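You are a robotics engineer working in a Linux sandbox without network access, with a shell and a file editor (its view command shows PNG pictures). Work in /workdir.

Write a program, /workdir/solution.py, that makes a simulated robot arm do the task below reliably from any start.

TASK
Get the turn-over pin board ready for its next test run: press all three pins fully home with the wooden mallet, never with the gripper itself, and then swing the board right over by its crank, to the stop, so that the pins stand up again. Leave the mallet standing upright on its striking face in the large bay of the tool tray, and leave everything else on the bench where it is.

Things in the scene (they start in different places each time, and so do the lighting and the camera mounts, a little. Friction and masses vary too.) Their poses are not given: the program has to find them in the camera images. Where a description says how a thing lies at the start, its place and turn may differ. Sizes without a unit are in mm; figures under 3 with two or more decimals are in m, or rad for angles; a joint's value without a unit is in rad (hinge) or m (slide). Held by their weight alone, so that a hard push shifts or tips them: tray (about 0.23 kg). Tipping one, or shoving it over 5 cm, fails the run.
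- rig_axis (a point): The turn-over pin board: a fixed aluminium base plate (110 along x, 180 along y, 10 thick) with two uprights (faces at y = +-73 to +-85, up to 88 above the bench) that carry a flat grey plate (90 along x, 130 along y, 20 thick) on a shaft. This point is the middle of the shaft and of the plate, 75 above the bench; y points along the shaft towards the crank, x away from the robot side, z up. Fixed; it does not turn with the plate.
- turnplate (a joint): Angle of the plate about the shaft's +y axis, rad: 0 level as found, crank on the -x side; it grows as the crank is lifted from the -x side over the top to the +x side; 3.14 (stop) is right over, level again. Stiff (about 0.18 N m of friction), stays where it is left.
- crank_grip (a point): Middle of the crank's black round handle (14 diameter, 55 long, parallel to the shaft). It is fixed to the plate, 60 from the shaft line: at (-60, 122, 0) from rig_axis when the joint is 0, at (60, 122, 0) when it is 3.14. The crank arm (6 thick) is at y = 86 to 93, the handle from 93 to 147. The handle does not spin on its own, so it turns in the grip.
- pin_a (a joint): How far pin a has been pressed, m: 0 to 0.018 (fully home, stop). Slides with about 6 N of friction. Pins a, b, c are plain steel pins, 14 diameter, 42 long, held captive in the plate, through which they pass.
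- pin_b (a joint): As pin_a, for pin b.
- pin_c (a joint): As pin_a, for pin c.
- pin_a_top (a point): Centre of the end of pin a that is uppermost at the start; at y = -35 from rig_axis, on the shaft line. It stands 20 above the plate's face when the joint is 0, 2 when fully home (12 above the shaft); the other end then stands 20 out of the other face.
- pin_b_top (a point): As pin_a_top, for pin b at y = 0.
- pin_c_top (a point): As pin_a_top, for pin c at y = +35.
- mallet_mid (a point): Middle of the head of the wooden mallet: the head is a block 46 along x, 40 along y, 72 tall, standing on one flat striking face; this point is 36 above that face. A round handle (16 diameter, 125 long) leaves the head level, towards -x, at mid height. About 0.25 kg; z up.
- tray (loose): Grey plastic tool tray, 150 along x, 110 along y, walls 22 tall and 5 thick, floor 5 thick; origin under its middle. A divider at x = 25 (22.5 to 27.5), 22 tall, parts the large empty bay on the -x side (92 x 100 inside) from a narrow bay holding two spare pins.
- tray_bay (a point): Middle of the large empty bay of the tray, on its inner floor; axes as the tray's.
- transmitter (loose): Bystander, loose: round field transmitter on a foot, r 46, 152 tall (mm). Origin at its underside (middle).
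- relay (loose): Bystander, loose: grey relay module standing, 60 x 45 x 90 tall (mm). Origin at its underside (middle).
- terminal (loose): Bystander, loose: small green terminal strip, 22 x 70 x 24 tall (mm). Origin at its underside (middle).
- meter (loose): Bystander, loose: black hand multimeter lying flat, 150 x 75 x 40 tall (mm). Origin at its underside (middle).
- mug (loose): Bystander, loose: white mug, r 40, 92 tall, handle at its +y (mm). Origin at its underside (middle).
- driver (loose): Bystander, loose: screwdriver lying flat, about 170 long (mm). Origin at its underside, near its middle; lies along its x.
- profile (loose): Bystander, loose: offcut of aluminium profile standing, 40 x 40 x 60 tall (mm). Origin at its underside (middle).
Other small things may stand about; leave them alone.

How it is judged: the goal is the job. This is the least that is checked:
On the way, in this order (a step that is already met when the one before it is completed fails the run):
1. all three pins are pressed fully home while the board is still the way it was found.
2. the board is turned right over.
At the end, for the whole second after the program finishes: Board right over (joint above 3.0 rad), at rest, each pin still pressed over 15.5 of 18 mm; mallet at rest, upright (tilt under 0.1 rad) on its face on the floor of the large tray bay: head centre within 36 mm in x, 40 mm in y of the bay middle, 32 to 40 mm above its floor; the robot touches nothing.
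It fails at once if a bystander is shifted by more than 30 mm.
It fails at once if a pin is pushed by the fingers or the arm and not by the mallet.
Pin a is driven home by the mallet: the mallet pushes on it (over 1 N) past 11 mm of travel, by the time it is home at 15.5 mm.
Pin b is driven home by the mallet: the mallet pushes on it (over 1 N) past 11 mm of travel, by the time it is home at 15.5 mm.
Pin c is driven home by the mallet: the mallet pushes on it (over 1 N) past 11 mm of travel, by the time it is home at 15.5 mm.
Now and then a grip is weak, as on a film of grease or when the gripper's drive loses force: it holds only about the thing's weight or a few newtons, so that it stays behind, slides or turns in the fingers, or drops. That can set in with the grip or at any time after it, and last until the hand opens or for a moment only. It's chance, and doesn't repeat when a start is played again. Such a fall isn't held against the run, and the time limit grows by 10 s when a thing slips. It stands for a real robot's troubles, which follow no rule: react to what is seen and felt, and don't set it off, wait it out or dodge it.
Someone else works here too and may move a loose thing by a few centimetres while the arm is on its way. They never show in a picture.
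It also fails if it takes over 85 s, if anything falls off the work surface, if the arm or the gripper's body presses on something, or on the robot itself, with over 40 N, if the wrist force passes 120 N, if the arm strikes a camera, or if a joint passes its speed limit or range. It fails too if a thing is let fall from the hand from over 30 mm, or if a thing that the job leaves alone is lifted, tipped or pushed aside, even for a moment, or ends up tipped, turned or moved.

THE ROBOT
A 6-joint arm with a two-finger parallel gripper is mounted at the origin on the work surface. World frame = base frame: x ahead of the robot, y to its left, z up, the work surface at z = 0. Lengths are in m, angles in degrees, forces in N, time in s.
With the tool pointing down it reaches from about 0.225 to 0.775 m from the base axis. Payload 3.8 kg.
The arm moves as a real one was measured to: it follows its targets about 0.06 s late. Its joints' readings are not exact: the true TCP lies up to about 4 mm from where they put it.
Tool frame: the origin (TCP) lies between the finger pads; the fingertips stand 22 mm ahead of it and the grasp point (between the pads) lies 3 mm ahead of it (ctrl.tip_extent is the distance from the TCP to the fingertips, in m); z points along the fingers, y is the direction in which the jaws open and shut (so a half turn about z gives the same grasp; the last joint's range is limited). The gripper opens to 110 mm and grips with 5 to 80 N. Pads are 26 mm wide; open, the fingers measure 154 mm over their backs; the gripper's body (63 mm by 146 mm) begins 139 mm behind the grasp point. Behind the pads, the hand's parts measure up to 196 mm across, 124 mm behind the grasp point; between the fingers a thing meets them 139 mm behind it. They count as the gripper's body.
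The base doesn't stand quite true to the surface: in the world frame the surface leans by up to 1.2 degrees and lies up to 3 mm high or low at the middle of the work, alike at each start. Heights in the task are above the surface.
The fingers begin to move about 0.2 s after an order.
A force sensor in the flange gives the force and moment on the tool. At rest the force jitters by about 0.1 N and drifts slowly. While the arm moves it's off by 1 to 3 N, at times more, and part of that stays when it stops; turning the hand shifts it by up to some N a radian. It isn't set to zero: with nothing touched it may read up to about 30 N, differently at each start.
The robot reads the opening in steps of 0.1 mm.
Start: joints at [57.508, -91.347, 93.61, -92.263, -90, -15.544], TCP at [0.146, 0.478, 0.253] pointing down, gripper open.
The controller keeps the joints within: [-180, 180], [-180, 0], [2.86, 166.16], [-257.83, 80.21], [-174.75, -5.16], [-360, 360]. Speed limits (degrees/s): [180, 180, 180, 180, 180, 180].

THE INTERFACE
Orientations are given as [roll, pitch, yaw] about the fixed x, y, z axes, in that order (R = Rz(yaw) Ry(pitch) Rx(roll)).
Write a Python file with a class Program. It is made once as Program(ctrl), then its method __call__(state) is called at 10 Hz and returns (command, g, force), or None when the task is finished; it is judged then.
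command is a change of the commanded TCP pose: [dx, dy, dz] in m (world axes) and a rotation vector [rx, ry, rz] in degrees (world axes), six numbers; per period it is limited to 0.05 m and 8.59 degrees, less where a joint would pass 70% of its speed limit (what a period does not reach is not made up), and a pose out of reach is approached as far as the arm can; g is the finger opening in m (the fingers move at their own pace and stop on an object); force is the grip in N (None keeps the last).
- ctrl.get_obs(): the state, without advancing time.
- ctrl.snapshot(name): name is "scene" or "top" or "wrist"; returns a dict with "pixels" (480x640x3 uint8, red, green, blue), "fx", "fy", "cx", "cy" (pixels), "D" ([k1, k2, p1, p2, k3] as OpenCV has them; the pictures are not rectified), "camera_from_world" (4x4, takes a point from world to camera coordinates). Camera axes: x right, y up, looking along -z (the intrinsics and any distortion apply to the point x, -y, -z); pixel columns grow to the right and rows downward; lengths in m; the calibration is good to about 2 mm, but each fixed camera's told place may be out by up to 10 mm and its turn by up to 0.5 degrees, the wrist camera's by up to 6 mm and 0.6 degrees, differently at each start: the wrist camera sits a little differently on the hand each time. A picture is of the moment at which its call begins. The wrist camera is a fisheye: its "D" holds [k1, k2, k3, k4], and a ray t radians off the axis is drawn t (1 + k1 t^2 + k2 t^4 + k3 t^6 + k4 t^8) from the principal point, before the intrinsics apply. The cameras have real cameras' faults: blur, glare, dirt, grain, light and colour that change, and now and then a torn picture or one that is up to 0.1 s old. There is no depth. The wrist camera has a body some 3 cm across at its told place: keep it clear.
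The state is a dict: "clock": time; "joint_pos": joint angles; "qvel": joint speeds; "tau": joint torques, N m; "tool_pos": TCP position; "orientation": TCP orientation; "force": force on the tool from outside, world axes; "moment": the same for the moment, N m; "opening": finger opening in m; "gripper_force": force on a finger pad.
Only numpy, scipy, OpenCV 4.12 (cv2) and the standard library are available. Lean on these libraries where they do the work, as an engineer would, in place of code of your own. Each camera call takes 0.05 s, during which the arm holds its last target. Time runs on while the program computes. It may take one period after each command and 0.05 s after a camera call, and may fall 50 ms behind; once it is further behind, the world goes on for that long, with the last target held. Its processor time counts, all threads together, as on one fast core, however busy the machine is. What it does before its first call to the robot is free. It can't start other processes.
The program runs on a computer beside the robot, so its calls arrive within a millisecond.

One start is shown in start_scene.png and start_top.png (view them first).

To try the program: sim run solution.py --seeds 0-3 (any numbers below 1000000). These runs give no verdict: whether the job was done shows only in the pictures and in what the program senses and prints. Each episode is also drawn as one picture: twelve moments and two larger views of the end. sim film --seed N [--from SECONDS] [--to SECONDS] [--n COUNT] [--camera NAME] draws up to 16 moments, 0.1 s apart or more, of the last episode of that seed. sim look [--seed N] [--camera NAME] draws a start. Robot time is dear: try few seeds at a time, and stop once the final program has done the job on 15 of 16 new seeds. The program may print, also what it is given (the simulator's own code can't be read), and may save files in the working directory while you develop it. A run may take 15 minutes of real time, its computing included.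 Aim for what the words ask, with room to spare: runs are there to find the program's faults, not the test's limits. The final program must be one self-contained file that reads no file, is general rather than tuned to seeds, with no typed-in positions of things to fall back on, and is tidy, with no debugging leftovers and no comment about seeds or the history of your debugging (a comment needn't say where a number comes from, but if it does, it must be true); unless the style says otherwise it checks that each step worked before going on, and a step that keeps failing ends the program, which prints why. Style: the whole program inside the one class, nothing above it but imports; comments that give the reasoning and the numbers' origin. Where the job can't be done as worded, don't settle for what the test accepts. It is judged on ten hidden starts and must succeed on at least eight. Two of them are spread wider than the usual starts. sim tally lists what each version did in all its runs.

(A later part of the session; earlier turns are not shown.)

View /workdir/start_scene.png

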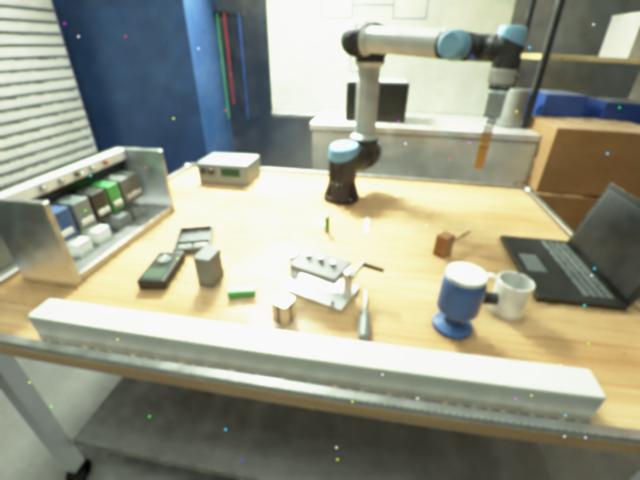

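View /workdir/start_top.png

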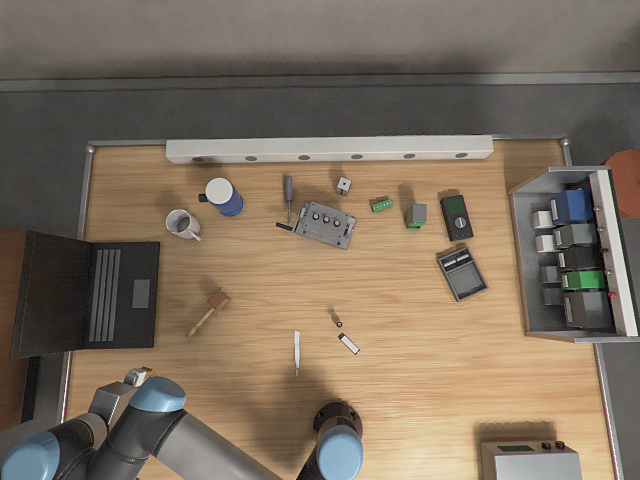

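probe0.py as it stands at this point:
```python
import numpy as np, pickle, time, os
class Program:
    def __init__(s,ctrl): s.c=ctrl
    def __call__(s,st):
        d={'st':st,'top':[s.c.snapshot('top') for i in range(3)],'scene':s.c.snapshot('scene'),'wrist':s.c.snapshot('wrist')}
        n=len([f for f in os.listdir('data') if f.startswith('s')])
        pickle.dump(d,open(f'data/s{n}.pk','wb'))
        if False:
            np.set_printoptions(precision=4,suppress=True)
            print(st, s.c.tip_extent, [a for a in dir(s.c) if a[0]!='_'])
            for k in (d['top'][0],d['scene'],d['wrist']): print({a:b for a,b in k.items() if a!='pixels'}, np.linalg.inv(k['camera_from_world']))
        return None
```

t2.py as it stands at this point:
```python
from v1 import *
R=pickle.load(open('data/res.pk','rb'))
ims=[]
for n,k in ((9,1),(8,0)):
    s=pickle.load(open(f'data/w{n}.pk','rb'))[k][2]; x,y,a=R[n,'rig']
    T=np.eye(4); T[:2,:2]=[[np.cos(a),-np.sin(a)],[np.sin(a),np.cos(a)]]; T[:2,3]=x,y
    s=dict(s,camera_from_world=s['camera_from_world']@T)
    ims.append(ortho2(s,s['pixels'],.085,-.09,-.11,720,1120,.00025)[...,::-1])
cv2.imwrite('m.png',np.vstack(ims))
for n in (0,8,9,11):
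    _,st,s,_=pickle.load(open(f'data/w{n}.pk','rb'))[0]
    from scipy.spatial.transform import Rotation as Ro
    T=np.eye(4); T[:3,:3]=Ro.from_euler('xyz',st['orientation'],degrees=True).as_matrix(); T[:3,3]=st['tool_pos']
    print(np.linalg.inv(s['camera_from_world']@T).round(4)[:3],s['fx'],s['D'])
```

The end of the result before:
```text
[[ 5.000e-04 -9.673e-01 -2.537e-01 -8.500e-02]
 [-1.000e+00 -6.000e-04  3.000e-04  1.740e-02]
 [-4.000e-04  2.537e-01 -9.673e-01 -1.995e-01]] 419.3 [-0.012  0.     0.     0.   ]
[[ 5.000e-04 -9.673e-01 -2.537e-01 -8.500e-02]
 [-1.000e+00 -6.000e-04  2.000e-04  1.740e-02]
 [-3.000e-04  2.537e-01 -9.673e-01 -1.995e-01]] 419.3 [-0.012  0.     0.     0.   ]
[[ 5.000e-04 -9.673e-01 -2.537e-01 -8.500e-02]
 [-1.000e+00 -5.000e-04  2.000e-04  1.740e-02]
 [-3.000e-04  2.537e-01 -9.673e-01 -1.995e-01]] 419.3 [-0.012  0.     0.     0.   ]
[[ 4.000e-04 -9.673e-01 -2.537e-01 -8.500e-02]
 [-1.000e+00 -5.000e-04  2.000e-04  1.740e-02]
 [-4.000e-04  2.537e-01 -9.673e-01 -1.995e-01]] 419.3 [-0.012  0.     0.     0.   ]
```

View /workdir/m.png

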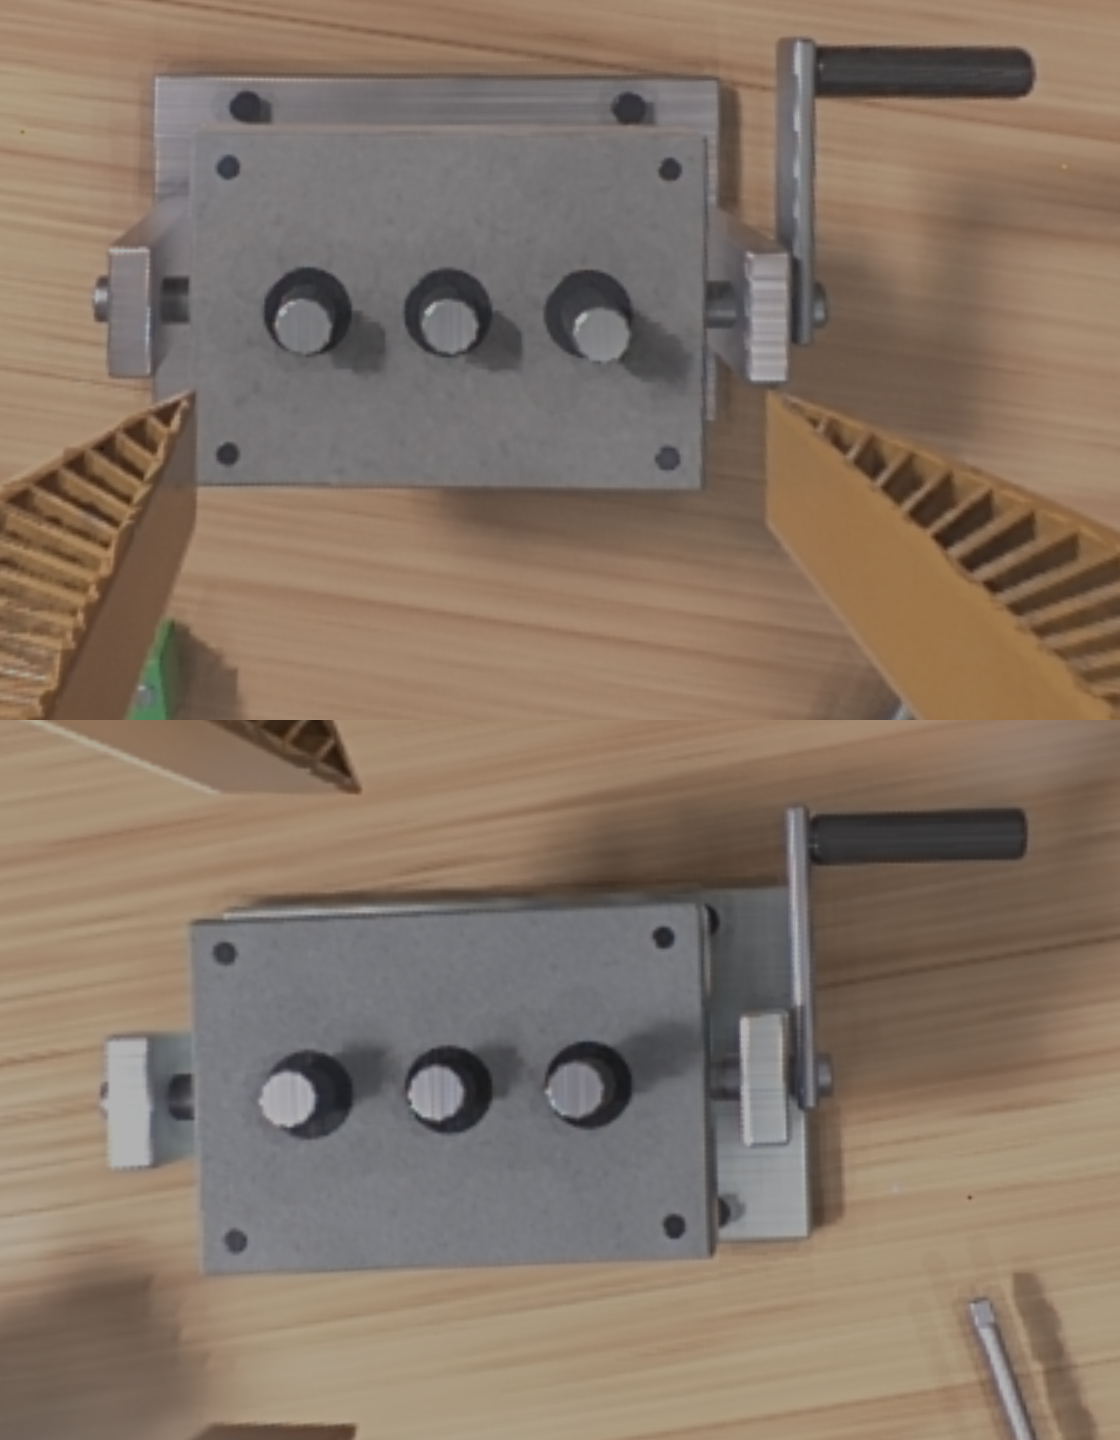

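```bash
cd /workdir; cat > head.py <<'E'
import itertools
from types import SimpleNamespace

import cv2
import numpy as np
from scipy.optimize import least_squares
from scipy.spatial.transform import Rotation


class Program:
    """Press the pins with the mallet, stand the mallet in the tray, crank the board over.

    Things are found by matching edge models, built from the task's dimensions, first in the
    top camera and then from close by in the wrist camera. The job is written as generators
    that yield one command per period. Poses are 4x4 matrices; units are m, rad, N and s
    unless a comment says mm.
    """

E
cat > vision.py <<'E'
    # ------------------------------------------------------------------ geometry

    @staticmethod
    def pose(xyz=(0, 0, 0), yaw=0.0, pitch=0.0, roll=0.0):
        matrix = np.eye(4)
        matrix[:3, :3] = Rotation.from_euler("xyz", [roll, pitch, yaw]).as_matrix()
        matrix[:3, 3] = xyz
        return matrix

    @staticmethod
    def apply(matrix, points):
        return np.asarray(points, float) @ matrix[:3, :3].T + matrix[:3, 3]

    @staticmethod
    def yaw_of(matrix):
        return np.arctan2(matrix[1, 0], matrix[0, 0])

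    @staticmethod
    def wrap(angle):
        return (angle + np.pi) % (2 * np.pi) - np.pi

    @staticmethod
    def nudge(step):
        """The small motion with translation step[:3] and rotation vector step[3:]."""
        matrix = np.eye(4)
        matrix[:3, :3] = cv2.Rodrigues(np.array(step[3:6], float))[0]
        matrix[:3, 3] = step[:3]
        return matrix

    # ------------------------------------------------------------------ edge models

    def build_models(self):
        """Sizes in mm from the task; the plate's screws and collars were measured in pictures."""
        self.mallet_model = self.model(
            boxes=[((-23, -20, -36), (23, 20, 36))], rods=[((-23, 0, 0), (-148, 0, 0), 8)], step=7)
        self.tray_model = self.model(
            boxes=[((-75, -55, 0), (75, 55, 22))],
            rims=[((-70, -50, 22), (22.5, 50, 22)), ((27.5, -50, 22), (70, 50, 22))], step=12)
        spots = [(x, y, 3) for x in (-36, 36) for y in (-55, 55)] + [(0, y, 11) for y in (-35, 0, 35)]
        self.board_model, self.pressed_model = (self.model(
            boxes=[((-45, -65, -10), (45, 65, 10))], spots=spots, step=10,
            rods=[((-60, 93, 0), (-60, 147, 0), 7)]
            + [((0, y, 10 * side), (0, y, 30 * side), 7) for y in (-35, 0, 35)]) for side in (1, -1))

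    @staticmethod
    def model(step, boxes, rods=(), rims=(), spots=()):
        """Sample edges as rows: point, tangent, normals of the two faces that meet, solid's index."""
        unit, rows, solids = np.eye(3), [], []

        def line(start, end, normal_a, normal_b, solid):
            length = np.linalg.norm(end - start)
            count = max(2, round(length / step))
            for t in (np.arange(count) + 0.5) / count:
                rows.append([*(start + t * (end - start)), *(end - start) / length, *normal_a, *normal_b, solid])

        def circle(centre, axis, radius, solid, flat):
            first = np.roll(np.abs(axis), 1)
            for angle in np.arange(8) * np.pi / 4:
                out = np.cos(angle) * first + np.sin(angle) * np.cross(axis, first)
                rows.append([*(centre + radius * out), *np.cross(axis, out), *axis, *(axis if flat else out), solid])

        for box in np.array(boxes, float):
            for k, i, j in itertools.product(range(3), (0, 1), (0, 1)):
                a, b = (k + 1) % 3, (k + 2) % 3
                ends = box.copy()
                ends[:, a], ends[:, b] = box[i, a], box[j, b]
                line(*ends, (2 * i - 1) * unit[a], (2 * j - 1) * unit[b], len(solids))
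            solids.append(box)
        for rim in np.array(rims, float):
            for k, i in itertools.product((0, 1), (0, 1)):
                ends = rim.copy()
                ends[:, k] = rim[i, k]
                line(*ends, unit[2], unit[2], 0)
        for (x, y, radius), side in itertools.product(spots, (1, -1)):
            circle(np.array([x, y, side * boxes[0][1][2]]), side * unit[2], radius, 0, True)
        spines = []
        for start, end, radius in rods:
            ends = np.array([start, end], float)
            length = np.linalg.norm(ends[1] - ends[0])
            axis = (ends[1] - ends[0]) / length
            circle(ends[1], axis, radius, len(solids), False)
            count = round(length / step)
            spines += [[*(ends[0] + t * length * axis), *axis, radius, len(solids)]
                       for t in (np.arange(count) + 0.5) / count]
            girth = radius * (1 - np.abs(axis))
            solids.append([ends.min(0) - girth, ends.max(0) + girth])
        rows, spines = np.array(rows), np.array(spines).reshape(-1, 8)
        rows[:, :3] /= 1000
        spines[:, [0, 1, 2, 6]] /= 1000
        return SimpleNamespace(rows=rows, spines=spines, solids=np.array(solids) / 1000)

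    @staticmethod
    def edges(model, eye):
        """Points and tangents of the model's edges that an eye (in the model's frame) can see."""
        rows, spines = model.rows, model.spines
        sight = eye - rows[:, :3]
        rows = rows[np.maximum((sight * rows[:, 6:9]).sum(1), (sight * rows[:, 9:12]).sum(1)) > 0]
        side = np.cross(spines[:, 3:6], eye - spines[:, :3])
        side *= spines[:, 6:7] / (np.linalg.norm(side, axis=1, keepdims=True) + 1e-9)
        points = np.vstack([rows[:, :3], spines[:, :3] + side, spines[:, :3] - side])
        tangents = np.vstack([rows[:, 3:6], spines[:, 3:6], spines[:, 3:6]])
        owner = np.concatenate([rows[:, 12], spines[:, 7], spines[:, 7]])
        seen = np.ones(len(points), bool)
        for index, solid in enumerate(model.solids):
            cuts = (solid[:, None] - points) / (eye - points + 1e-9)
            seen &= (owner == index) | (cuts.max(0).min(1) < np.maximum(cuts.min(0).max(1), 0) + 1e-3)
        return points[seen], tangents[seen]

    # ------------------------------------------------------------------ pictures

    def make_view(self, shots, tool, opening):
        """Features, calibration and usable area of three pictures taken at rest."""
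        a, b, c = (shot["pixels"] for shot in shots)
        median = np.maximum(np.minimum(a, b), np.minimum(np.maximum(a, b), c))  # drops tears and grain
        shot = shots[-1]
        wrist = len(shot["D"]) == 4
        # Log brightness and two log colour ratios: their steps hardly depend on the lighting.
        logs = cv2.log(cv2.GaussianBlur(median.astype(np.float32), (0, 0), 1.0 if wrist else 0.7) + 12)
        mix = np.array([[0.33, 0.33, 0.33], [2.5, -2.5, 0], [0, 1.5, -1.5]], np.float32)
        view = SimpleNamespace(
            image=cv2.transform(logs, mix), wrist=wrist, tool=tool, usable=np.ones(median.shape[:2], np.float32),
            K=np.array([[shot["fx"], 0, shot["cx"]], [0, shot["fy"], shot["cy"]], [0, 0, 1]]),
            D=np.array(shot["D"], float), camera=np.diag([1.0, -1, -1, 1]) @ shot["camera_from_world"])
        if wrist:
            view.camera = self.mount_error @ view.camera
            view.usable[445:] = 0  # the gripper's body fills the last rows
            for side in (1, -1):  # each finger is a wedge, 26 mm wide, thickening towards its root
                self.hide(view, tool, [(x, side * (opening / 2 + y), z) for x in (-0.014, 0.014)
                                       for y, z in ((0, 0.023), (0.003, 0.023), (0, -0.1), (0.04, -0.1))])
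        return view

    def hide(self, view, frame, corners):
        """Mark the outline of a convex body as unusable in the view."""
        hull = cv2.convexHull(self.project(view, view.camera @ frame, corners).astype(np.int32))
        cv2.fillConvexPoly(view.usable, hull, 0)
        cv2.polylines(view.usable, [hull], True, 0, 9)

    def project(self, view, camera_from_model, points):
        lens = cv2.fisheye.projectPoints if view.wrist else cv2.projectPoints
        rays = self.apply(camera_from_model, points).reshape(-1, 1, 3)
        return lens(rays, np.zeros(3), np.zeros(3), view.K, view.D)[0].reshape(-1, 2)

    @staticmethod
    def plan(view, image, corner, shape, cell):
        """Resample an image on a level grid (rows along x, columns along y) starting at a corner."""
        homography = view.camera[:3] @ np.array([[0, cell, corner[0]], [cell, 0, corner[1]],
                                                 [0, 0, corner[2]], [0, 0, 1]])
        lens = cv2.fisheye.initUndistortRectifyMap if view.wrist else cv2.initUndistortRectifyMap
        maps = lens(view.K, view.D, np.linalg.inv(homography), np.eye(3),
                    (int(shape[1]), int(shape[0])), cv2.CV_32FC1)
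        return cv2.remap(image, *maps, cv2.INTER_LINEAR)

    def greyness(self, plan):
        """0 where a plan is as warm in colour as the wooden bench, 1 where it has a third of that."""
        warmth = cv2.blur(plan[..., 1] / 2.5 + plan[..., 2] / 1.5, (3, 3))
        return np.clip(2 - 3 * warmth / max(np.percentile(warmth[::4, ::4], 65), 0.05), 0, 1)

    def search(self, view, model, rest, centre, reach, yaws, cell, count=1):
        """Slide and turn the model, lying in the pose `rest`, over the bench around `centre`.

        Every edge point scores the edge strength in its own direction, in a plan of the picture
        at its own height, which takes care of perspective. Returns the best (score, pose) pairs.
        """
        points, tangents = self.edges(model, self.apply(np.linalg.inv(rest), (0, 0, 5.0)))
        points, tangents = self.apply(rest, points), tangents @ rest[:3, :3].T
        level = np.abs(tangents[:, 2]) < 0.5
        points, tangents = points[level], tangents[level]
        normals = np.arctan2(tangents[:, 1], tangents[:, 0]) + np.pi / 2
        heights = np.round(points[:, 2] / 0.004) * 0.004
        shape = (2 * np.broadcast_to(reach, 2) / cell).astype(int) + 1
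        corner = np.asarray(centre[:2]) - reach
        pad = int(np.hypot(*points[:, :2].T).max() / cell) + 2
        inner = np.s_[pad:-pad, pad:-pad]

        strength = {}
        for z in sorted(set(heights)):
            grid = ((*(corner - pad * cell), z), shape + 2 * pad, cell)
            plan = self.plan(view, view.image, *grid)
            usable = cv2.erode(self.plan(view, view.usable, *grid), None)
            gx, gy = cv2.Sobel(plan, -1, 0, 1, scale=1 / 8), cv2.Sobel(plan, -1, 1, 0, scale=1 / 8)
            xx, xy, yy = (cv2.transform(g, np.ones((1, 3))) for g in (gx * gx, gx * gy, gy * gy))
            scale = usable / (xx + yy + 0.05 ** 2)  # saturates, so that faint edges count too
            grey = self.greyness(plan) * usable
            floor = 0.2 * (1 - usable) - (grey if model is self.mallet_model else 0)
            along, across = (xx - yy) * scale, 2 * xy * scale
            strength[z] = [cv2.GaussianBlur(np.maximum(cv2.addWeighted(along, np.cos(t), across, np.sin(t), 0), 0),
                                            (3, 3), 0.6) + floor for t in np.arange(12) * np.pi / 6]

        best, best_yaw = np.full(shape, -np.inf, np.float32), np.zeros(shape)
        for yaw in yaws:
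            cells = pad + np.round(self.apply(self.pose(yaw=yaw), points)[:, :2] / cell).astype(int)
            bins = np.round((normals + yaw) * 12 / np.pi).astype(int) % 12
            total = np.zeros(shape, np.float32)
            for (i, j), z, k in zip(cells.tolist(), heights, bins):
                total += strength[z][k][i:i + shape[0], j:j + shape[1]]
            best_yaw[total > best] = yaw
            best = np.maximum(best, total)
        best /= len(points)

        def window(size):
            return (int(size / cell) | 1,) * 2

        # Colour cues, taken from the last plan, which is at the height of the thing's top.
        if model is self.mallet_model:  # the head is redder than the bench and has wood all round
            red = plan[..., 1]
            bench = cv2.medianBlur(np.clip(red * 100 + 80, 0, 255).astype(np.uint8), window(0.15)[0]) / 100 - 0.8
            excess = red - np.maximum(bench, 0.7 * np.median(red))
            excess = cv2.erode(cv2.blur(excess, window(0.009)), np.ones(window(0.021)))
            best += (2 * np.clip(excess, -0.1, 0.15) - 0.6 * cv2.blur(grey, window(0.08)))[inner]
        elif model is self.tray_model:
            best += 0.3 * cv2.blur(grey, window(0.09))[inner]

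        found = []
        for _ in range(count):
            i, j = np.unravel_index(best.argmax(), best.shape)
            found.append((float(best[i, j]), self.pose((*(corner + cell * np.array([i, j])), 0), best_yaw[i, j]) @ rest))
            cv2.circle(best, (int(j), int(i)), int(0.06 / cell), -1, -1)
        return found

    def match(self, view, model, placed, radius):
        """Find the picture's edge within `radius` pixels of each model edge point.

        Returns model points, their edge normals and matches in the picture, and the weights.
        """
        frame = view.camera @ placed
        points, tangents = self.edges(model, np.linalg.inv(frame)[:3, 3])
        pixels = self.project(view, frame, points)
        along = self.project(view, frame, points + 0.001 * tangents) - pixels
        along /= np.linalg.norm(along, axis=1, keepdims=True) + 1e-9
        normals = along[:, ::-1] * (1, -1)
        offsets = np.arange(-radius - 2, radius + 3)
        lines = pixels[:, None] + offsets[:, None] * normals[:, None]
        profile = sum(cv2.remap(view.image, (lines + t * along[:, None]).astype(np.float32), None, cv2.INTER_LINEAR)
                      for t in (-1.5, 0, 1.5)) / 3
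        usable = cv2.remap(view.usable, lines.astype(np.float32), None, cv2.INTER_NEAREST).min(1) > 0
        slope = np.linalg.norm(profile[:, 2:] - profile[:, :-2], axis=2) / 2
        before, middle, after = slope[:, :-2], slope[:, 1:-1], slope[:, 2:]
        offsets = offsets[2:-2]
        peaks = np.where((middle >= before) & (middle >= after), middle / (middle + 0.03), 0)
        pick = np.arange(len(points)), (peaks * np.exp(-0.5 * (offsets / radius) ** 2)).argmax(1)
        bend = np.maximum(2 * middle[pick] - before[pick] - after[pick], 1e-6)
        shift = offsets[pick[1]] + np.clip((after[pick] - before[pick]) / (2 * bend), -0.5, 0.5)
        targets = pixels + shift[:, None] * normals
        return points[usable], normals[usable], targets[usable], peaks[pick][usable], shift[usable]

    def refine(self, views, model, placed, spread, calibrate=False, radii=(6, 4, 3)):
        """Fit the pose to edges in the views; returns it with a quality from 0 to 1.

        `spread` gives the expected errors along and about the model's axes (0: held fixed). With
        `calibrate` the wrist camera's mount, told to within 6 mm and 0.6 degrees, is fitted too.
        """
        spread = np.concatenate([spread, calibrate * np.array([0.003] * 3 + [0.005] * 3)])
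        free, cameras = spread > 0, [view.camera for view in views]
        x = np.zeros(free.sum())

        def unpack(x):
            step = np.zeros(12)
            step[free] = x * spread[free]
            return placed @ self.nudge(step[:6]), self.nudge(step[6:])

        def misfit(x):
            moved, mount = unpack(x)
            errors = [weights * ((self.project(view, mount @ camera @ moved, points) - targets) * normals).sum(1)
                      for view, camera, (points, normals, targets, weights, _) in zip(views, cameras, matches)]
            errors = np.concatenate(errors)
            # Cauchy weighting of the edges alone: grain and shadows give false matches.
            return np.concatenate([np.sign(errors) * 0.6 * np.sqrt(np.log1p((errors / 0.6) ** 2)), x])

        for radius in radii:
            matches = [self.match(view, model, unpack(x)[0], radius) for view in views]
            if min(len(m[0]) for m in matches) < 15:
                return placed, 0.0
            x = least_squares(misfit, x, method="lm", max_nfev=5 * len(x) + 5, ftol=1e-3).x
            for view, camera in zip(views, cameras):
                view.camera = unpack(x)[1] @ camera
        placed, mount = unpack(x)
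        self.mount_error = mount @ self.mount_error
        return placed, min(self.quality(view, model, placed) for view in views)

    def quality(self, view, model, placed):
        """Mean strength of the picture's edges that lie on the model's."""
        weights, shift = self.match(view, model, placed, 3)[3:]
        return float(np.mean(weights * np.exp(-0.5 * (shift / 1.2) ** 2))) if len(shift) >= 15 else 0.0

E
cat > vt.py <<'E'
import pickle,time,sys
exec(open('head.py').read()+open('vision.py').read())
cv2.setNumThreads(1)
np.set_printoptions(precision=4,suppress=True,linewidth=200)
p=Program(); p.build_models(); p.mount_error=np.eye(4)
def f(T): return np.r_[T[:3,3]*1000,Rotation.from_matrix(T[:3,:3]).as_euler('xyz',degrees=True)].round(1)
def draw(v,px,m,T):
    im=px[...,::-1].copy(); im[v.usable==0]//=2
    fr=v.camera@T; P,_=p.edges(m,np.linalg.inv(fr)[:3,3])
    for u in p.project(v,fr,P): cv2.circle(im,(int(u[0]*8),int(u[1]*8)),8,(0,0,255),-1,cv2.LINE_AA,3)
    return im
def tool(st): return p.pose(st['tool_pos'],*np.radians(st['orientation'])[::-1])
if __name__=='__main__':
  TOP={}
  for n in range(20):
    if len(sys.argv)>1 and n not in (0,8,9,11): continue
    d=pickle.load(open(f'data/s{n}.pk','rb')); t=time.process_time(); v=p.make_view(d['top'],None,0); o=[]
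    for k,m,z,y in (('mallet',p.mallet_model,.036,180),('tray',p.tray_model,0,75),('rig',p.board_model,.075,75)):
        r=p.search(v,m,p.pose((0,0,z)),(.49,0),np.array([.29,.56]),np.radians(np.arange(-y,y,3)),.003,2); TOP[n,k]=r[0][1]
        o+=[f(r[0][1])[[0,1,5]],round(r[0][0],2),round(r[1][0],2)]
    print(n,*o,round(time.process_time()-t,2))
  ims=[]
  for n in (0,8,9,11):
    V=pickle.load(open(f'data/w{n}.pk','rb'))
    for pair in ((0,1),(1,2),(0,2)):
        p.mount_error=np.eye(4); t=time.process_time()
        vs=[p.make_view([V[i][2],V[i][3],V[i][3]],tool(V[i][1]),V[i][1]['opening']) for i in pair]
        T=TOP[n,'rig']; rs=[]
        for v in vs:
            sc,T1=p.search(v,p.board_model,p.pose((0,0,.075)),T[:3,3],.025,p.yaw_of(T)+np.radians(np.arange(-6,7,1.5)),.0015)[0]
            T1,q=p.refine([v],p.board_model,T1,[.005,.005,.005,.015,.015,.05]); rs.append(T1)
            if pair==(0,1): print('  single',f(T1),round(sc,2),round(q,2))
        T,q=p.refine(vs,p.board_model,rs[0],[.005,.005,.005,.015,.015,.05],True,(14,10,6,4,3))
        print(n,pair,f(T),round(q,2),f(p.mount_error),round(time.process_time()-t,2))
    ims.append(draw(vs[1],V[2][2]['pixels'],p.board_model,T))
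    for i in (3,4,5,6,7,8):
        k=V[i][0].replace('held','mallet'); m=p.tray_model if k=='tray' else p.mallet_model; t=time.process_time()
        v=p.make_view([V[i][2],V[i][3],V[i][3]],tool(V[i][1]),V[i][1]['opening']); T=TOP[n,k]
        if i>6: v.usable[:440]=1
        sc,T1=p.search(v,m,p.pose((0,0,0 if k=='tray' else .036+.02*(i==8))),T[:3,3],.06,p.yaw_of(T)+np.radians(np.arange(-24,25,1.5)),.0015)[0]
        T2,q=p.refine([v],m,T1,[.005,.005,.005,.015,.015,.05])
        print('  ',k,f(T1),f(T2),round(sc,2),round(q,2),round(p.quality(v,m,T2@p.pose((.008,.006,0))),2),round(time.process_time()-t,2))
        if i in(3,4,8): ims.append(draw(v,V[i][2]['pixels'],m,T2))
  cv2.imwrite('m.png',np.vstack([np.hstack([a[:,100:560] for a in ims[i:i+4]]) for i in range(0,16,4)]))
E
python3 vt.py
```

View /workdir/m.png

```text
0 [ 296. -317.  123.] 0.8 0.6 [422. 271. -30.] 1.04 0.84 [ 485. -164.  -30.] 0.51 0.29 0.57
1 [ 290. -362. -120.] 0.9 0.61 [524. 349.   3.] 1.04 0.66 [617.  -5.   0.] 0.5 0.29 0.48
2 [ 518. -293.  -75.] 0.8 0.41 [587. 388. -21.] 0.95 0.86 [464. -38. -33.] 0.47 0.29 0.47
3 [ 320. -374. -114.] 0.89 0.85 [515. 289.   0.] 1.04 0.67 [506. -53.  -9.] 0.5 0.31 0.48
4 [ 461. -386.  111.] 0.81 0.79 [431. 307.  -3.] 1.05 0.8 [572.  49. -21.] 0.51 0.28 0.47
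5 [455. 403. 105.] 0.85 0.47 [ 398. -227.  -15.] 1.08 0.75 [506.  76.   3.] 0.49 0.31 0.46
6 [422. 460. 156.] 0.73 0.39 [ 446. -380.   21.] 1.06 0.75 [587. -20.   3.] 0.53 0.33 0.49
7 [ 419. -233.   75.] 0.75 0.46 [356. 358. -15.] 1.1 0.87 [587.  64.  -3.] 0.52 0.3 0.47
8 [ 431.  337. -105.] 0.74 0.65 [ 455. -473.  -15.] 1.11 0.76 [527. -50.  -9.] 0.48 0.32 0.47
9 [494. 325. 111.] 0.68 0.57 [ 497. -353.  -27.] 1.0 0.74 [596. -32.   9.] 0.43 0.35 0.47
10 [ 290. -326. -147.] 0.87 0.42 [530. 415. -12.] 1.01 0.88 [563. -17.  -6.] 0.49 0.31 0.46
11 [377. 334. 141.] 0.71 0.57 [ 431. -455.    0.] 0.91 0.75 [605. -11. -27.] 0.45 0.31 0.51
12 [ 365. -314.  111.] 0.87 0.5 [503. 448.   3.] 1.09 0.74 [650.  40.  -3.] 0.52 0.3 0.53
13 [ 410. -233. -177.] 0.69 0.37 [419. 364.  18.] 0.96 0.73 [581.  22. -36.] 0.46 0.36 0.47
14 [479. 355. -81.] 0.73 0.46 [ 557. -392.  -24.] 1.05 0.85 [584.  85.  48.] 0.47 0.36 0.47
15 [395. 361. 108.] 0.88 0.46 [ 419. -275.   21.] 1.09 0.7 [551. 115.   6.] 0.54 0.34 0.47
16 [ 326. -296.  156.] 0.83 0.4 [497. 280.  12.] 1.02 0.69 [ 575. -131.  -30.] 0.49 0.36 0.46
17 [509. 325.  21.] 0.85 0.38 [ 410. -416.    6.] 0.94 0.77 [ 542. -188.  -30.] 0.51 0.29 0.46
18 [392. 253. -87.] 0.84 0.6 [ 506. -341.   12.] 1.12 0.79 [668. 118.   9.] 0.52 0.34 0.44
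19 [437. 373.   6.] 0.76 0.48 [ 338. -308.   -3.] 1.03 0.84 [476. -59. -24.] 0.51 0.34 0.45
  single [ 479.3 -171.6   71.5   -0.2    0.7  -29.5] 0.57 0.57
  single [ 484.  -167.6   71.2    0.1   -0.   -29.6] 0.46 0.54
0 (0, 1) [ 479.7 -167.3   70.9   -0.     0.9  -29.5] 0.55 [ 1.7  2.8  0.9 -0.2  0.  -0. ] 0.15
0 (1, 2) [ 480.  -167.7   70.9    0.6    0.   -29.3] 0.54 [ 1.8  2.   0.7 -0.3  0.  -0. ] 0.15
0 (0, 2) [ 478.3 -171.3   73.1    0.     1.6  -29.1] 0.3 [ 0.2 -0.7 -0.8 -0.   0.1  0. ] 0.13
   tray [414.5 271.    0.    0.    0.  -27. ] [415.  270.4   4.    0.8   0.2 -27.5] 1.11 0.71 0.34 0.03
   mallet [ 285.5 -273.5   36.     0.     0.   120. ] [ 284.1 -272.5   33.     0.2   -0.   120.2] 0.78 0.25 0.17 0.05
   mallet [ 285.5 -273.5   36.     0.     0.   120. ] [ 284.2 -272.6   33.6    0.4    0.   119.5] 0.78 0.26 0.17 0.05
   mallet [ 299.  -300.5   36.     0.     0.   121.5] [ 298.5 -300.    35.2    0.4    0.1  121.9] 0.75 0.3 0.18 0.05
   mallet [ 306.5 -272.    36.     0.     0.   120. ] [ 307.2 -273.4   38.5    1.2    0.5  120.8] 0.39 0.31 0.13 0.05
   mallet [ 323.  -303.5   56.     0.     0.   121.5] [ 322.5 -301.9   51.6   -0.6    0.6  121.4] 0.73 0.44 0.18 0.05
  single [527.6 -48.   71.9   0.2   0.5  -6.9] 0.67 0.63
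  single [530.  -45.5  72.3   0.9   0.5  -7. ] 0.61 0.61
8 (0, 1) [527.6 -45.4  71.9   0.7   0.9  -7. ] 0.61 [-0.   1.8  0.5 -0.1  0.1  0. ] 0.13
8 (1, 2) [528.1 -45.4  72.4   1.3   0.5  -6.9] 0.61 [ 0.4  1.5  0.4 -0.1 -0.  -0. ] 0.12
8 (0, 2) [527.8 -45.6  72.2   0.8   0.6  -6.9] 0.64 [ 0.3  1.1  0.2 -0.2 -0.  -0. ] 0.14
   tray [ 456.5 -471.5    0.     0.     0.   -13.5] [ 457.9 -468.4   -8.6    0.7    0.3  -13.6] 1.08 0.7 0.31 0.03
   mallet [ 440.   353.5   36.     0.     0.  -103.5] [ 440.2  351.7   34.8    0.2    0.7 -103. ] 0.84 0.6 0.22 0.05
   mallet [ 438.5  353.5   36.     0.     0.  -103.5] [ 439.5  351.9   36.2    0.2    0.8 -103. ] 0.74 0.58 0.23 0.05
   mallet [ 438.5  352.    36.     0.     0.  -103.5] [ 438.9  351.8   37.     0.2    1.1 -102.9] 0.65 0.57 0.22 0.05
   mallet [ 420.5  356.5   36.     0.     0.  -103.5] [ 420.3  356.6   35.7   -0.7    0.4 -103.3] 0.87 0.51 0.21 0.05
   mallet [ 420.5  356.5   56.     0.     0.  -103.5] [ 420.7  356.    54.5    0.1    0.2 -103.1] 0.88 0.55 0.21 0.05
  single [590.3 -33.1  73.1   0.4   0.4   8.8] 0.67 0.59
  single [584.8 -31.1  73.1   0.6   0.4   8.7] 0.58 0.58
9 (0, 1) [586.4 -34.8  72.8   0.6   0.8   8.7] 0.59 [ 3.2 -0.5 -0.   0.1  0.1 -0. ] 0.16
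9 (1, 2) [586.4 -35.   72.4   0.7   0.5   8.7] 0.59 [ 3.5 -0.3  0.2  0.1  0.1 -0. ] 0.17
9 (0, 2) [588.8 -34.9  73.1   1.2   0.4   9. ] 0.37 [ 1.8 -1.3 -0.3  0.  -0.  -0. ] 0.13
   tray [ 486.5 -365.     0.     0.     0.   -24. ] [ 487.3 -362.4   -6.     0.4    0.4  -24.2] 1.02 0.73 0.38 0.03
   mallet [458.  308.5  36.    0.    0.  114. ] [456.7 309.   33.1  -0.3  -0.1 114.6] 0.72 0.53 0.29 0.05
   mallet [458.  308.5  36.    0.    0.  114. ] [456.3 309.8  33.7  -0.7  -0.5 114.5] 0.73 0.54 0.25 0.05
   mallet [462.5 298.   36.    0.    0.  114. ] [462.4 298.3  36.5   0.7   0.2 114.4] 0.63 0.43 0.21 0.05
   mallet [495.5 308.5  36.    0.    0.  114. ] [495.8 308.6  38.3  -1.5  -0.1 113.9] 0.65 0.46 0.25 0.05
   mallet [495.5 307.   56.    0.    0.  114. ] [495.7 306.5  56.3  -0.5   0.2 114.2] 0.63 0.42 0.25 0.04
  single [617.5 -17.8  69.5   0.1   0.2 -27.8] 0.66 0.66
  single [622.4  -9.4  69.4   0.9   0.1 -27.7] 0.58 0.62
11 (0, 1) [618.8 -20.9  68.5  -0.    0.8 -27.7] 0.38 [-2.2 -0.9  0.1  0.1 -0.   0. ] 0.12
11 (1, 2) [615.9 -11.1  68.8   1.    0.3 -27.6] 0.63 [ 3.4  3.9  1.2 -0.2  0.2  0. ] 0.13
11 (0, 2) [618.9 -17.9  68.9   0.2   0.1 -27.7] 0.23 [-0.6  0.5  0.4 -0.1 -0.1 -0. ] 0.12
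   tray [ 435.5 -458.     0.     0.     0.     1.5] [ 436.1 -454.8  -11.2    0.9    0.3    1.3] 1.01 0.73 0.33 0.03
   mallet [381.5 332.5  36.    0.    0.  142.5] [379.5 333.2  31.4   0.3  -0.3 142.8] 0.82 0.59 0.2 0.04
   mallet [381.5 334.   36.    0.    0.  142.5] [379.7 333.8  32.3   0.3  -0.  142.8] 0.79 0.6 0.21 0.05
   mallet [381.5 334.   36.    0.    0.  142.5] [379.7 334.4  33.9   0.4   0.  142.9] 0.92 0.59 0.19 0.05
   mallet [375.5 326.5  36.    0.    0.  144. ] [374.9 328.4  32.5  -0.1  -0.1 143.4] 0.93 0.6 0.24 0.05
   mallet [375.5 326.5  56.    0.    0.  144. ] [375.2 328.2  52.9  -0.1   0.1 143.3] 0.93 0.61 0.23 0.05
```

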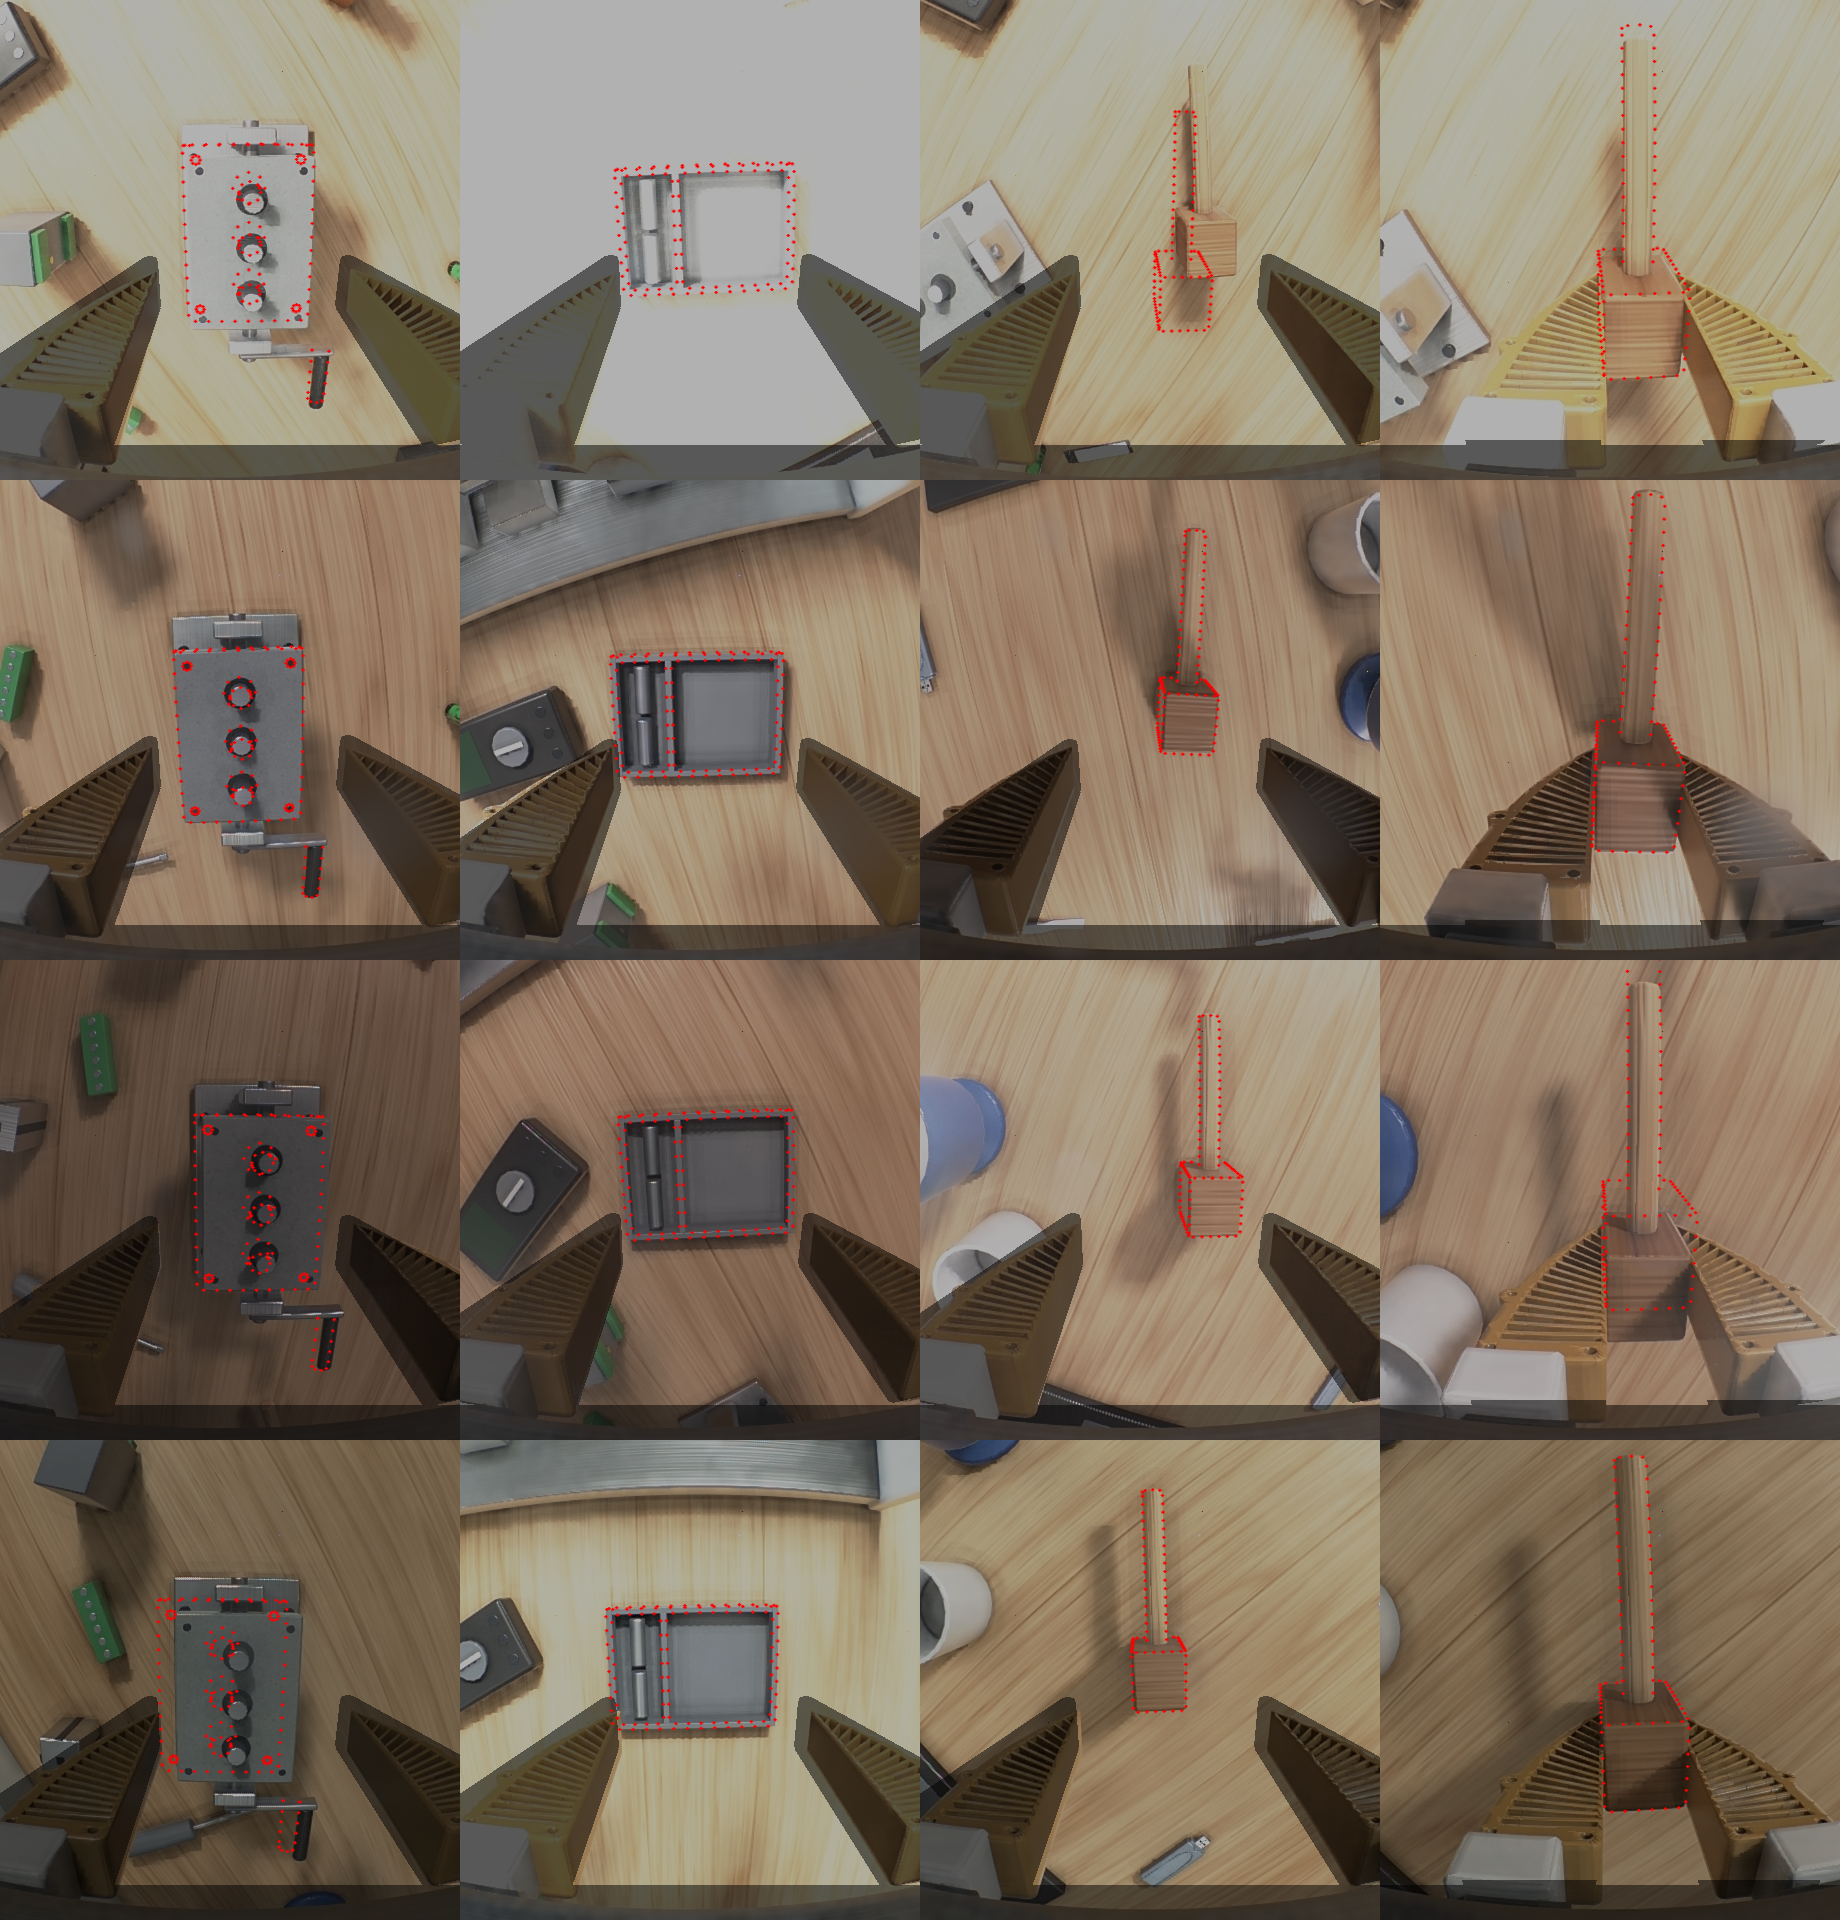

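```bash
cd /workdir; python3 - <<'E'
s=open('vision.py').read()
s=s.replace("""        points, tangents = self.edges(model, self.apply(np.linalg.inv(rest), (0, 0, 5.0)))
""","""        points, tangents = self.edges(model, self.apply(np.linalg.inv(rest), (0, 0, 5.0)))
""")
s=s.replace("""        heights = np.round(points[:, 2] / 0.004) * 0.004
""","""        heights = np.round(points[:, 2] / 0.004) * 0.004
        if view.wrist:  # crosswise edges count double, or the mallet would slide along its handle
            twice = np.r_[np.arange(len(points)), np.flatnonzero(np.abs(tangents[:, 1]) > 0.7)]
            points, normals, heights = points[twice], normals[twice], heights[twice]
""")
s=s.replace("""            best += (2 * np.clip(excess, -0.1, 0.15) - 0.6 * cv2.blur(grey, window(0.08)))[inner]
""","""            cue = 2 * np.clip(excess, -0.1, 0.15) - 0.6 * cv2.blur(grey, window(0.08))
            best += cue[inner] * (0.3 if view.wrist else 1)  # from close by, edges are the better guide
""")
s=s.replace("int(0.06 / cell), -1, -1)","int((0.008 if view.wrist else 0.06) / cell), -1, -1)")
s=s.replace("""spread, calibrate=False, radii=(6, 4, 3)):""","""spread, apart=None):""")
s=s.replace("""(0: held fixed). With
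        `calibrate` the wrist camera's mount, told to within 6 mm and 0.6 degrees, is fitted too.""","""(0: held fixed). Given
        `apart`, the poses found in each view alone, the wrist camera's mount (told to within 6 mm
        and 0.6 degrees) is fitted too, so that they come to agree.""")
s=s.replace("calibrate * np.array","bool(apart) * np.array")
s=s.replace("""        for radius in radii:
            matches = [self.match(view, model, unpack(x)[0], radius) for view in views]
""","""        for radius in (6, 4, 3):
            guesses = apart or [unpack(x)[0]] * len(views)
            matches = [self.match(view, model, guess, 3 if apart else radius) for view, guess in zip(views, guesses)]
            softness = 10.0 if apart else 0.6
            apart = None
""")
s=s.replace("np.sign(errors) * 0.6 * np.sqrt(np.log1p((errors / 0.6) ** 2))","np.sign(errors) * softness * np.sqrt(np.log1p((errors / softness) ** 2))")
s+='''    def locate(self, view, model, rest, guess, reach, turn):
        """Best fit, with its quality, within `reach` and `turn` degrees of a guessed pose."""
        yaws = self.yaw_of(guess) + np.radians(np.arange(-turn, turn + 1, 1.5 if turn < 90 else 3))
        found = self.search(view, model, rest, guess[:3, 3], reach, yaws, 0.0015, count=5)
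        fits = [self.refine([view], model, placed, (0.005, 0.005, 0.005, 0.015, 0.015, 0.05))
                for score, placed in found if score > found[0][0] - 0.15]
        return max(fits, key=lambda fit: fit[1])

'''
open('vision.py','w').write(s)
s=open('vt.py').read()
s=s.replace("rs[0],[.005,.005,.005,.015,.015,.05],True,(14,10,6,4,3))","rs[0],[.005,.005,.005,.015,.015,.05],rs)")
a=s.index("        sc,T1=p.search(v,m,p.pose((0,0,0 if"); b=s.index("        print('  ',k")
s=s[:a]+"        T2,q=p.locate(v,m,p.pose((0,0,0 if k=='tray' else .036+.02*(i==8))),T,.06,24);T1=T2;sc=0\n"+s[b:]
s=s.replace("f(T1),f(T2)","f(T2)")
open('vt.py','w').write(s)
E
python3 vt.py x
```

```text
0 [ 296. -317.  123.] 0.8 0.6 [422. 271. -30.] 1.04 0.84 [ 485. -164.  -30.] 0.51 0.29 0.52
8 [ 431.  337. -105.] 0.74 0.65 [ 455. -473.  -15.] 1.11 0.76 [527. -50.  -9.] 0.48 0.32 0.49
9 [494. 325. 111.] 0.68 0.57 [ 497. -353.  -27.] 1.0 0.74 [596. -32.   9.] 0.43 0.35 0.5
11 [377. 334. 141.] 0.71 0.57 [ 431. -455.    0.] 0.91 0.75 [605. -11. -27.] 0.45 0.31 0.45
  single [ 479.3 -171.6   71.5   -0.2    0.7  -29.5] 0.58 0.57
  single [ 484.  -167.6   71.2    0.1   -0.   -29.6] 0.47 0.54
0 (0, 1) [ 479.7 -167.3   71.1   -0.1    0.9  -29.5] 0.54 [ 1.6  2.8  0.9 -0.2  0.  -0. ] 0.14
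0 (1, 2) [ 480.  -167.7   70.9    0.6    0.   -29.3] 0.54 [ 1.9  2.1  0.7 -0.3  0.  -0. ] 0.13
0 (0, 2) [ 479.6 -167.6   71.     0.3    0.8  -29.5] 0.56 [ 1.8  1.9  0.7 -0.3  0.  -0. ] 0.13
   tray [413.6 266.1   4.4   0.7   0.3 -27.5] 0 0.72 0.34 0.04
   mallet [ 290.7 -321.8   23.8   -0.4   -0.6  123.6] 0 0.54 0.19 0.11
   mallet [ 290.1 -321.5   24.    -0.4   -0.6  123.6] 0 0.49 0.18 0.11
   mallet [ 299.8 -322.1   34.2    0.    -0.1  120.4] 0 0.51 0.22 0.1
   mallet [ 325.7 -302.7   30.2    1.1    0.3  120.6] 0 0.4 0.08 0.12
   mallet [ 325.2 -302.5   49.8    1.3    0.2  120.8] 0 0.51 0.13 0.11
  single [527.6 -48.   71.9   0.2   0.5  -6.9] 0.68 0.63
  single [530.  -45.5  72.3   0.9   0.5  -7. ] 0.63 0.61
8 (0, 1) [527.6 -45.4  71.9   0.7   0.9  -7. ] 0.61 [-0.   1.8  0.5 -0.1  0.1  0. ] 0.12
8 (1, 2) [528.  -45.4  72.4   1.2   0.4  -6.9] 0.61 [ 0.3  1.6  0.4 -0.1 -0.  -0. ] 0.1
8 (0, 2) [527.8 -45.5  72.2   0.8   0.7  -6.9] 0.64 [ 0.3  1.3  0.2 -0.2 -0.  -0. ] 0.11
   tray [ 457.9 -468.5   -8.6    0.7    0.3  -13.6] 0 0.7 0.31 0.06
   mallet [ 440.2  351.8   34.8    0.2    0.7 -103. ] 0 0.6 0.22 0.05
   mallet [ 439.5  352.    36.2    0.2    0.8 -103. ] 0 0.58 0.23 0.05
   mallet [ 438.9  351.9   37.     0.2    1.1 -102.9] 0 0.57 0.22 0.06
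   mallet [ 420.3  356.7   36.1   -0.7    0.5 -103.3] 0 0.51 0.2 0.05
   mallet [ 420.6  356.    54.4    0.2    0.2 -103.1] 0 0.55 0.21 0.05
  single [590.3 -33.1  73.1   0.4   0.4   8.8] 0.69 0.59
  single [584.8 -31.1  73.1   0.6   0.4   8.7] 0.6 0.58
9 (0, 1) [586.4 -34.8  72.8   0.6   0.8   8.7] 0.59 [ 3.2 -0.5 -0.   0.1  0.1 -0. ] 0.11
9 (1, 2) [586.4 -35.   72.4   0.7   0.5   8.7] 0.59 [ 3.5 -0.2  0.2  0.1  0.1 -0. ] 0.1
9 (0, 2) [586.4 -34.9  72.4   0.6   0.5   8.7] 0.58 [ 3.6 -0.6  0.1  0.   0.1 -0. ] 0.1
   tray [ 489.3 -364.    -5.7    0.4    0.3  -24.2] 0 0.73 0.38 0.04
   mallet [460.  309.7  34.4   0.7  -0.3 114.2] 0 0.53 0.28 0.06
   mallet [459.3 310.6  33.8   0.6  -0.2 114.2] 0 0.55 0.23 0.06
   mallet [459.1 310.5  36.5   0.3  -0.5 114.3] 0 0.59 0.26 0.07
   mallet [491.3 324.4  36.9  -0.3  -0.2 113.7] 0 0.59 0.23 0.09
   mallet [491.1 324.3  56.7  -0.1  -0.2 113.7] 0 0.61 0.24 0.08
  single [617.5 -17.8  69.5   0.1   0.2 -27.8] 0.67 0.66
  single [622.4  -9.4  69.4   0.9   0.1 -27.7] 0.59 0.62
11 (0, 1) [615.8 -11.1  69.    0.6   0.4 -27.8] 0.62 [ 3.3  3.8  1.2 -0.2  0.2  0. ] 0.1
11 (1, 2) [615.9 -11.1  68.9   1.    0.3 -27.6] 0.63 [ 3.4  3.9  1.2 -0.2  0.2  0. ] 0.1
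11 (0, 2) [615.8 -11.1  69.    0.6   0.6 -27.8] 0.62 [ 3.4  3.5  1.1 -0.3  0.2  0. ] 0.1
   tray [ 442.1 -459.4  -11.7    0.8    0.2    1.3] 0 0.74 0.33 0.06
   mallet [386.6 334.9  31.2   0.2  -0.1 142.8] 0 0.59 0.2 0.04
   mallet [386.4 335.4  32.    0.2   0.1 142.8] 0 0.6 0.21 0.05
   mallet [385.9 335.9  33.6   0.2   0.1 142.9] 0 0.59 0.19 0.05
   mallet [381.2 329.9  32.1  -0.2   0.1 143.4] 0 0.6 0.23 0.05
   mallet [381.6 329.7  52.7  -0.3   0.3 143.3] 0 0.61 0.24 0.04
```

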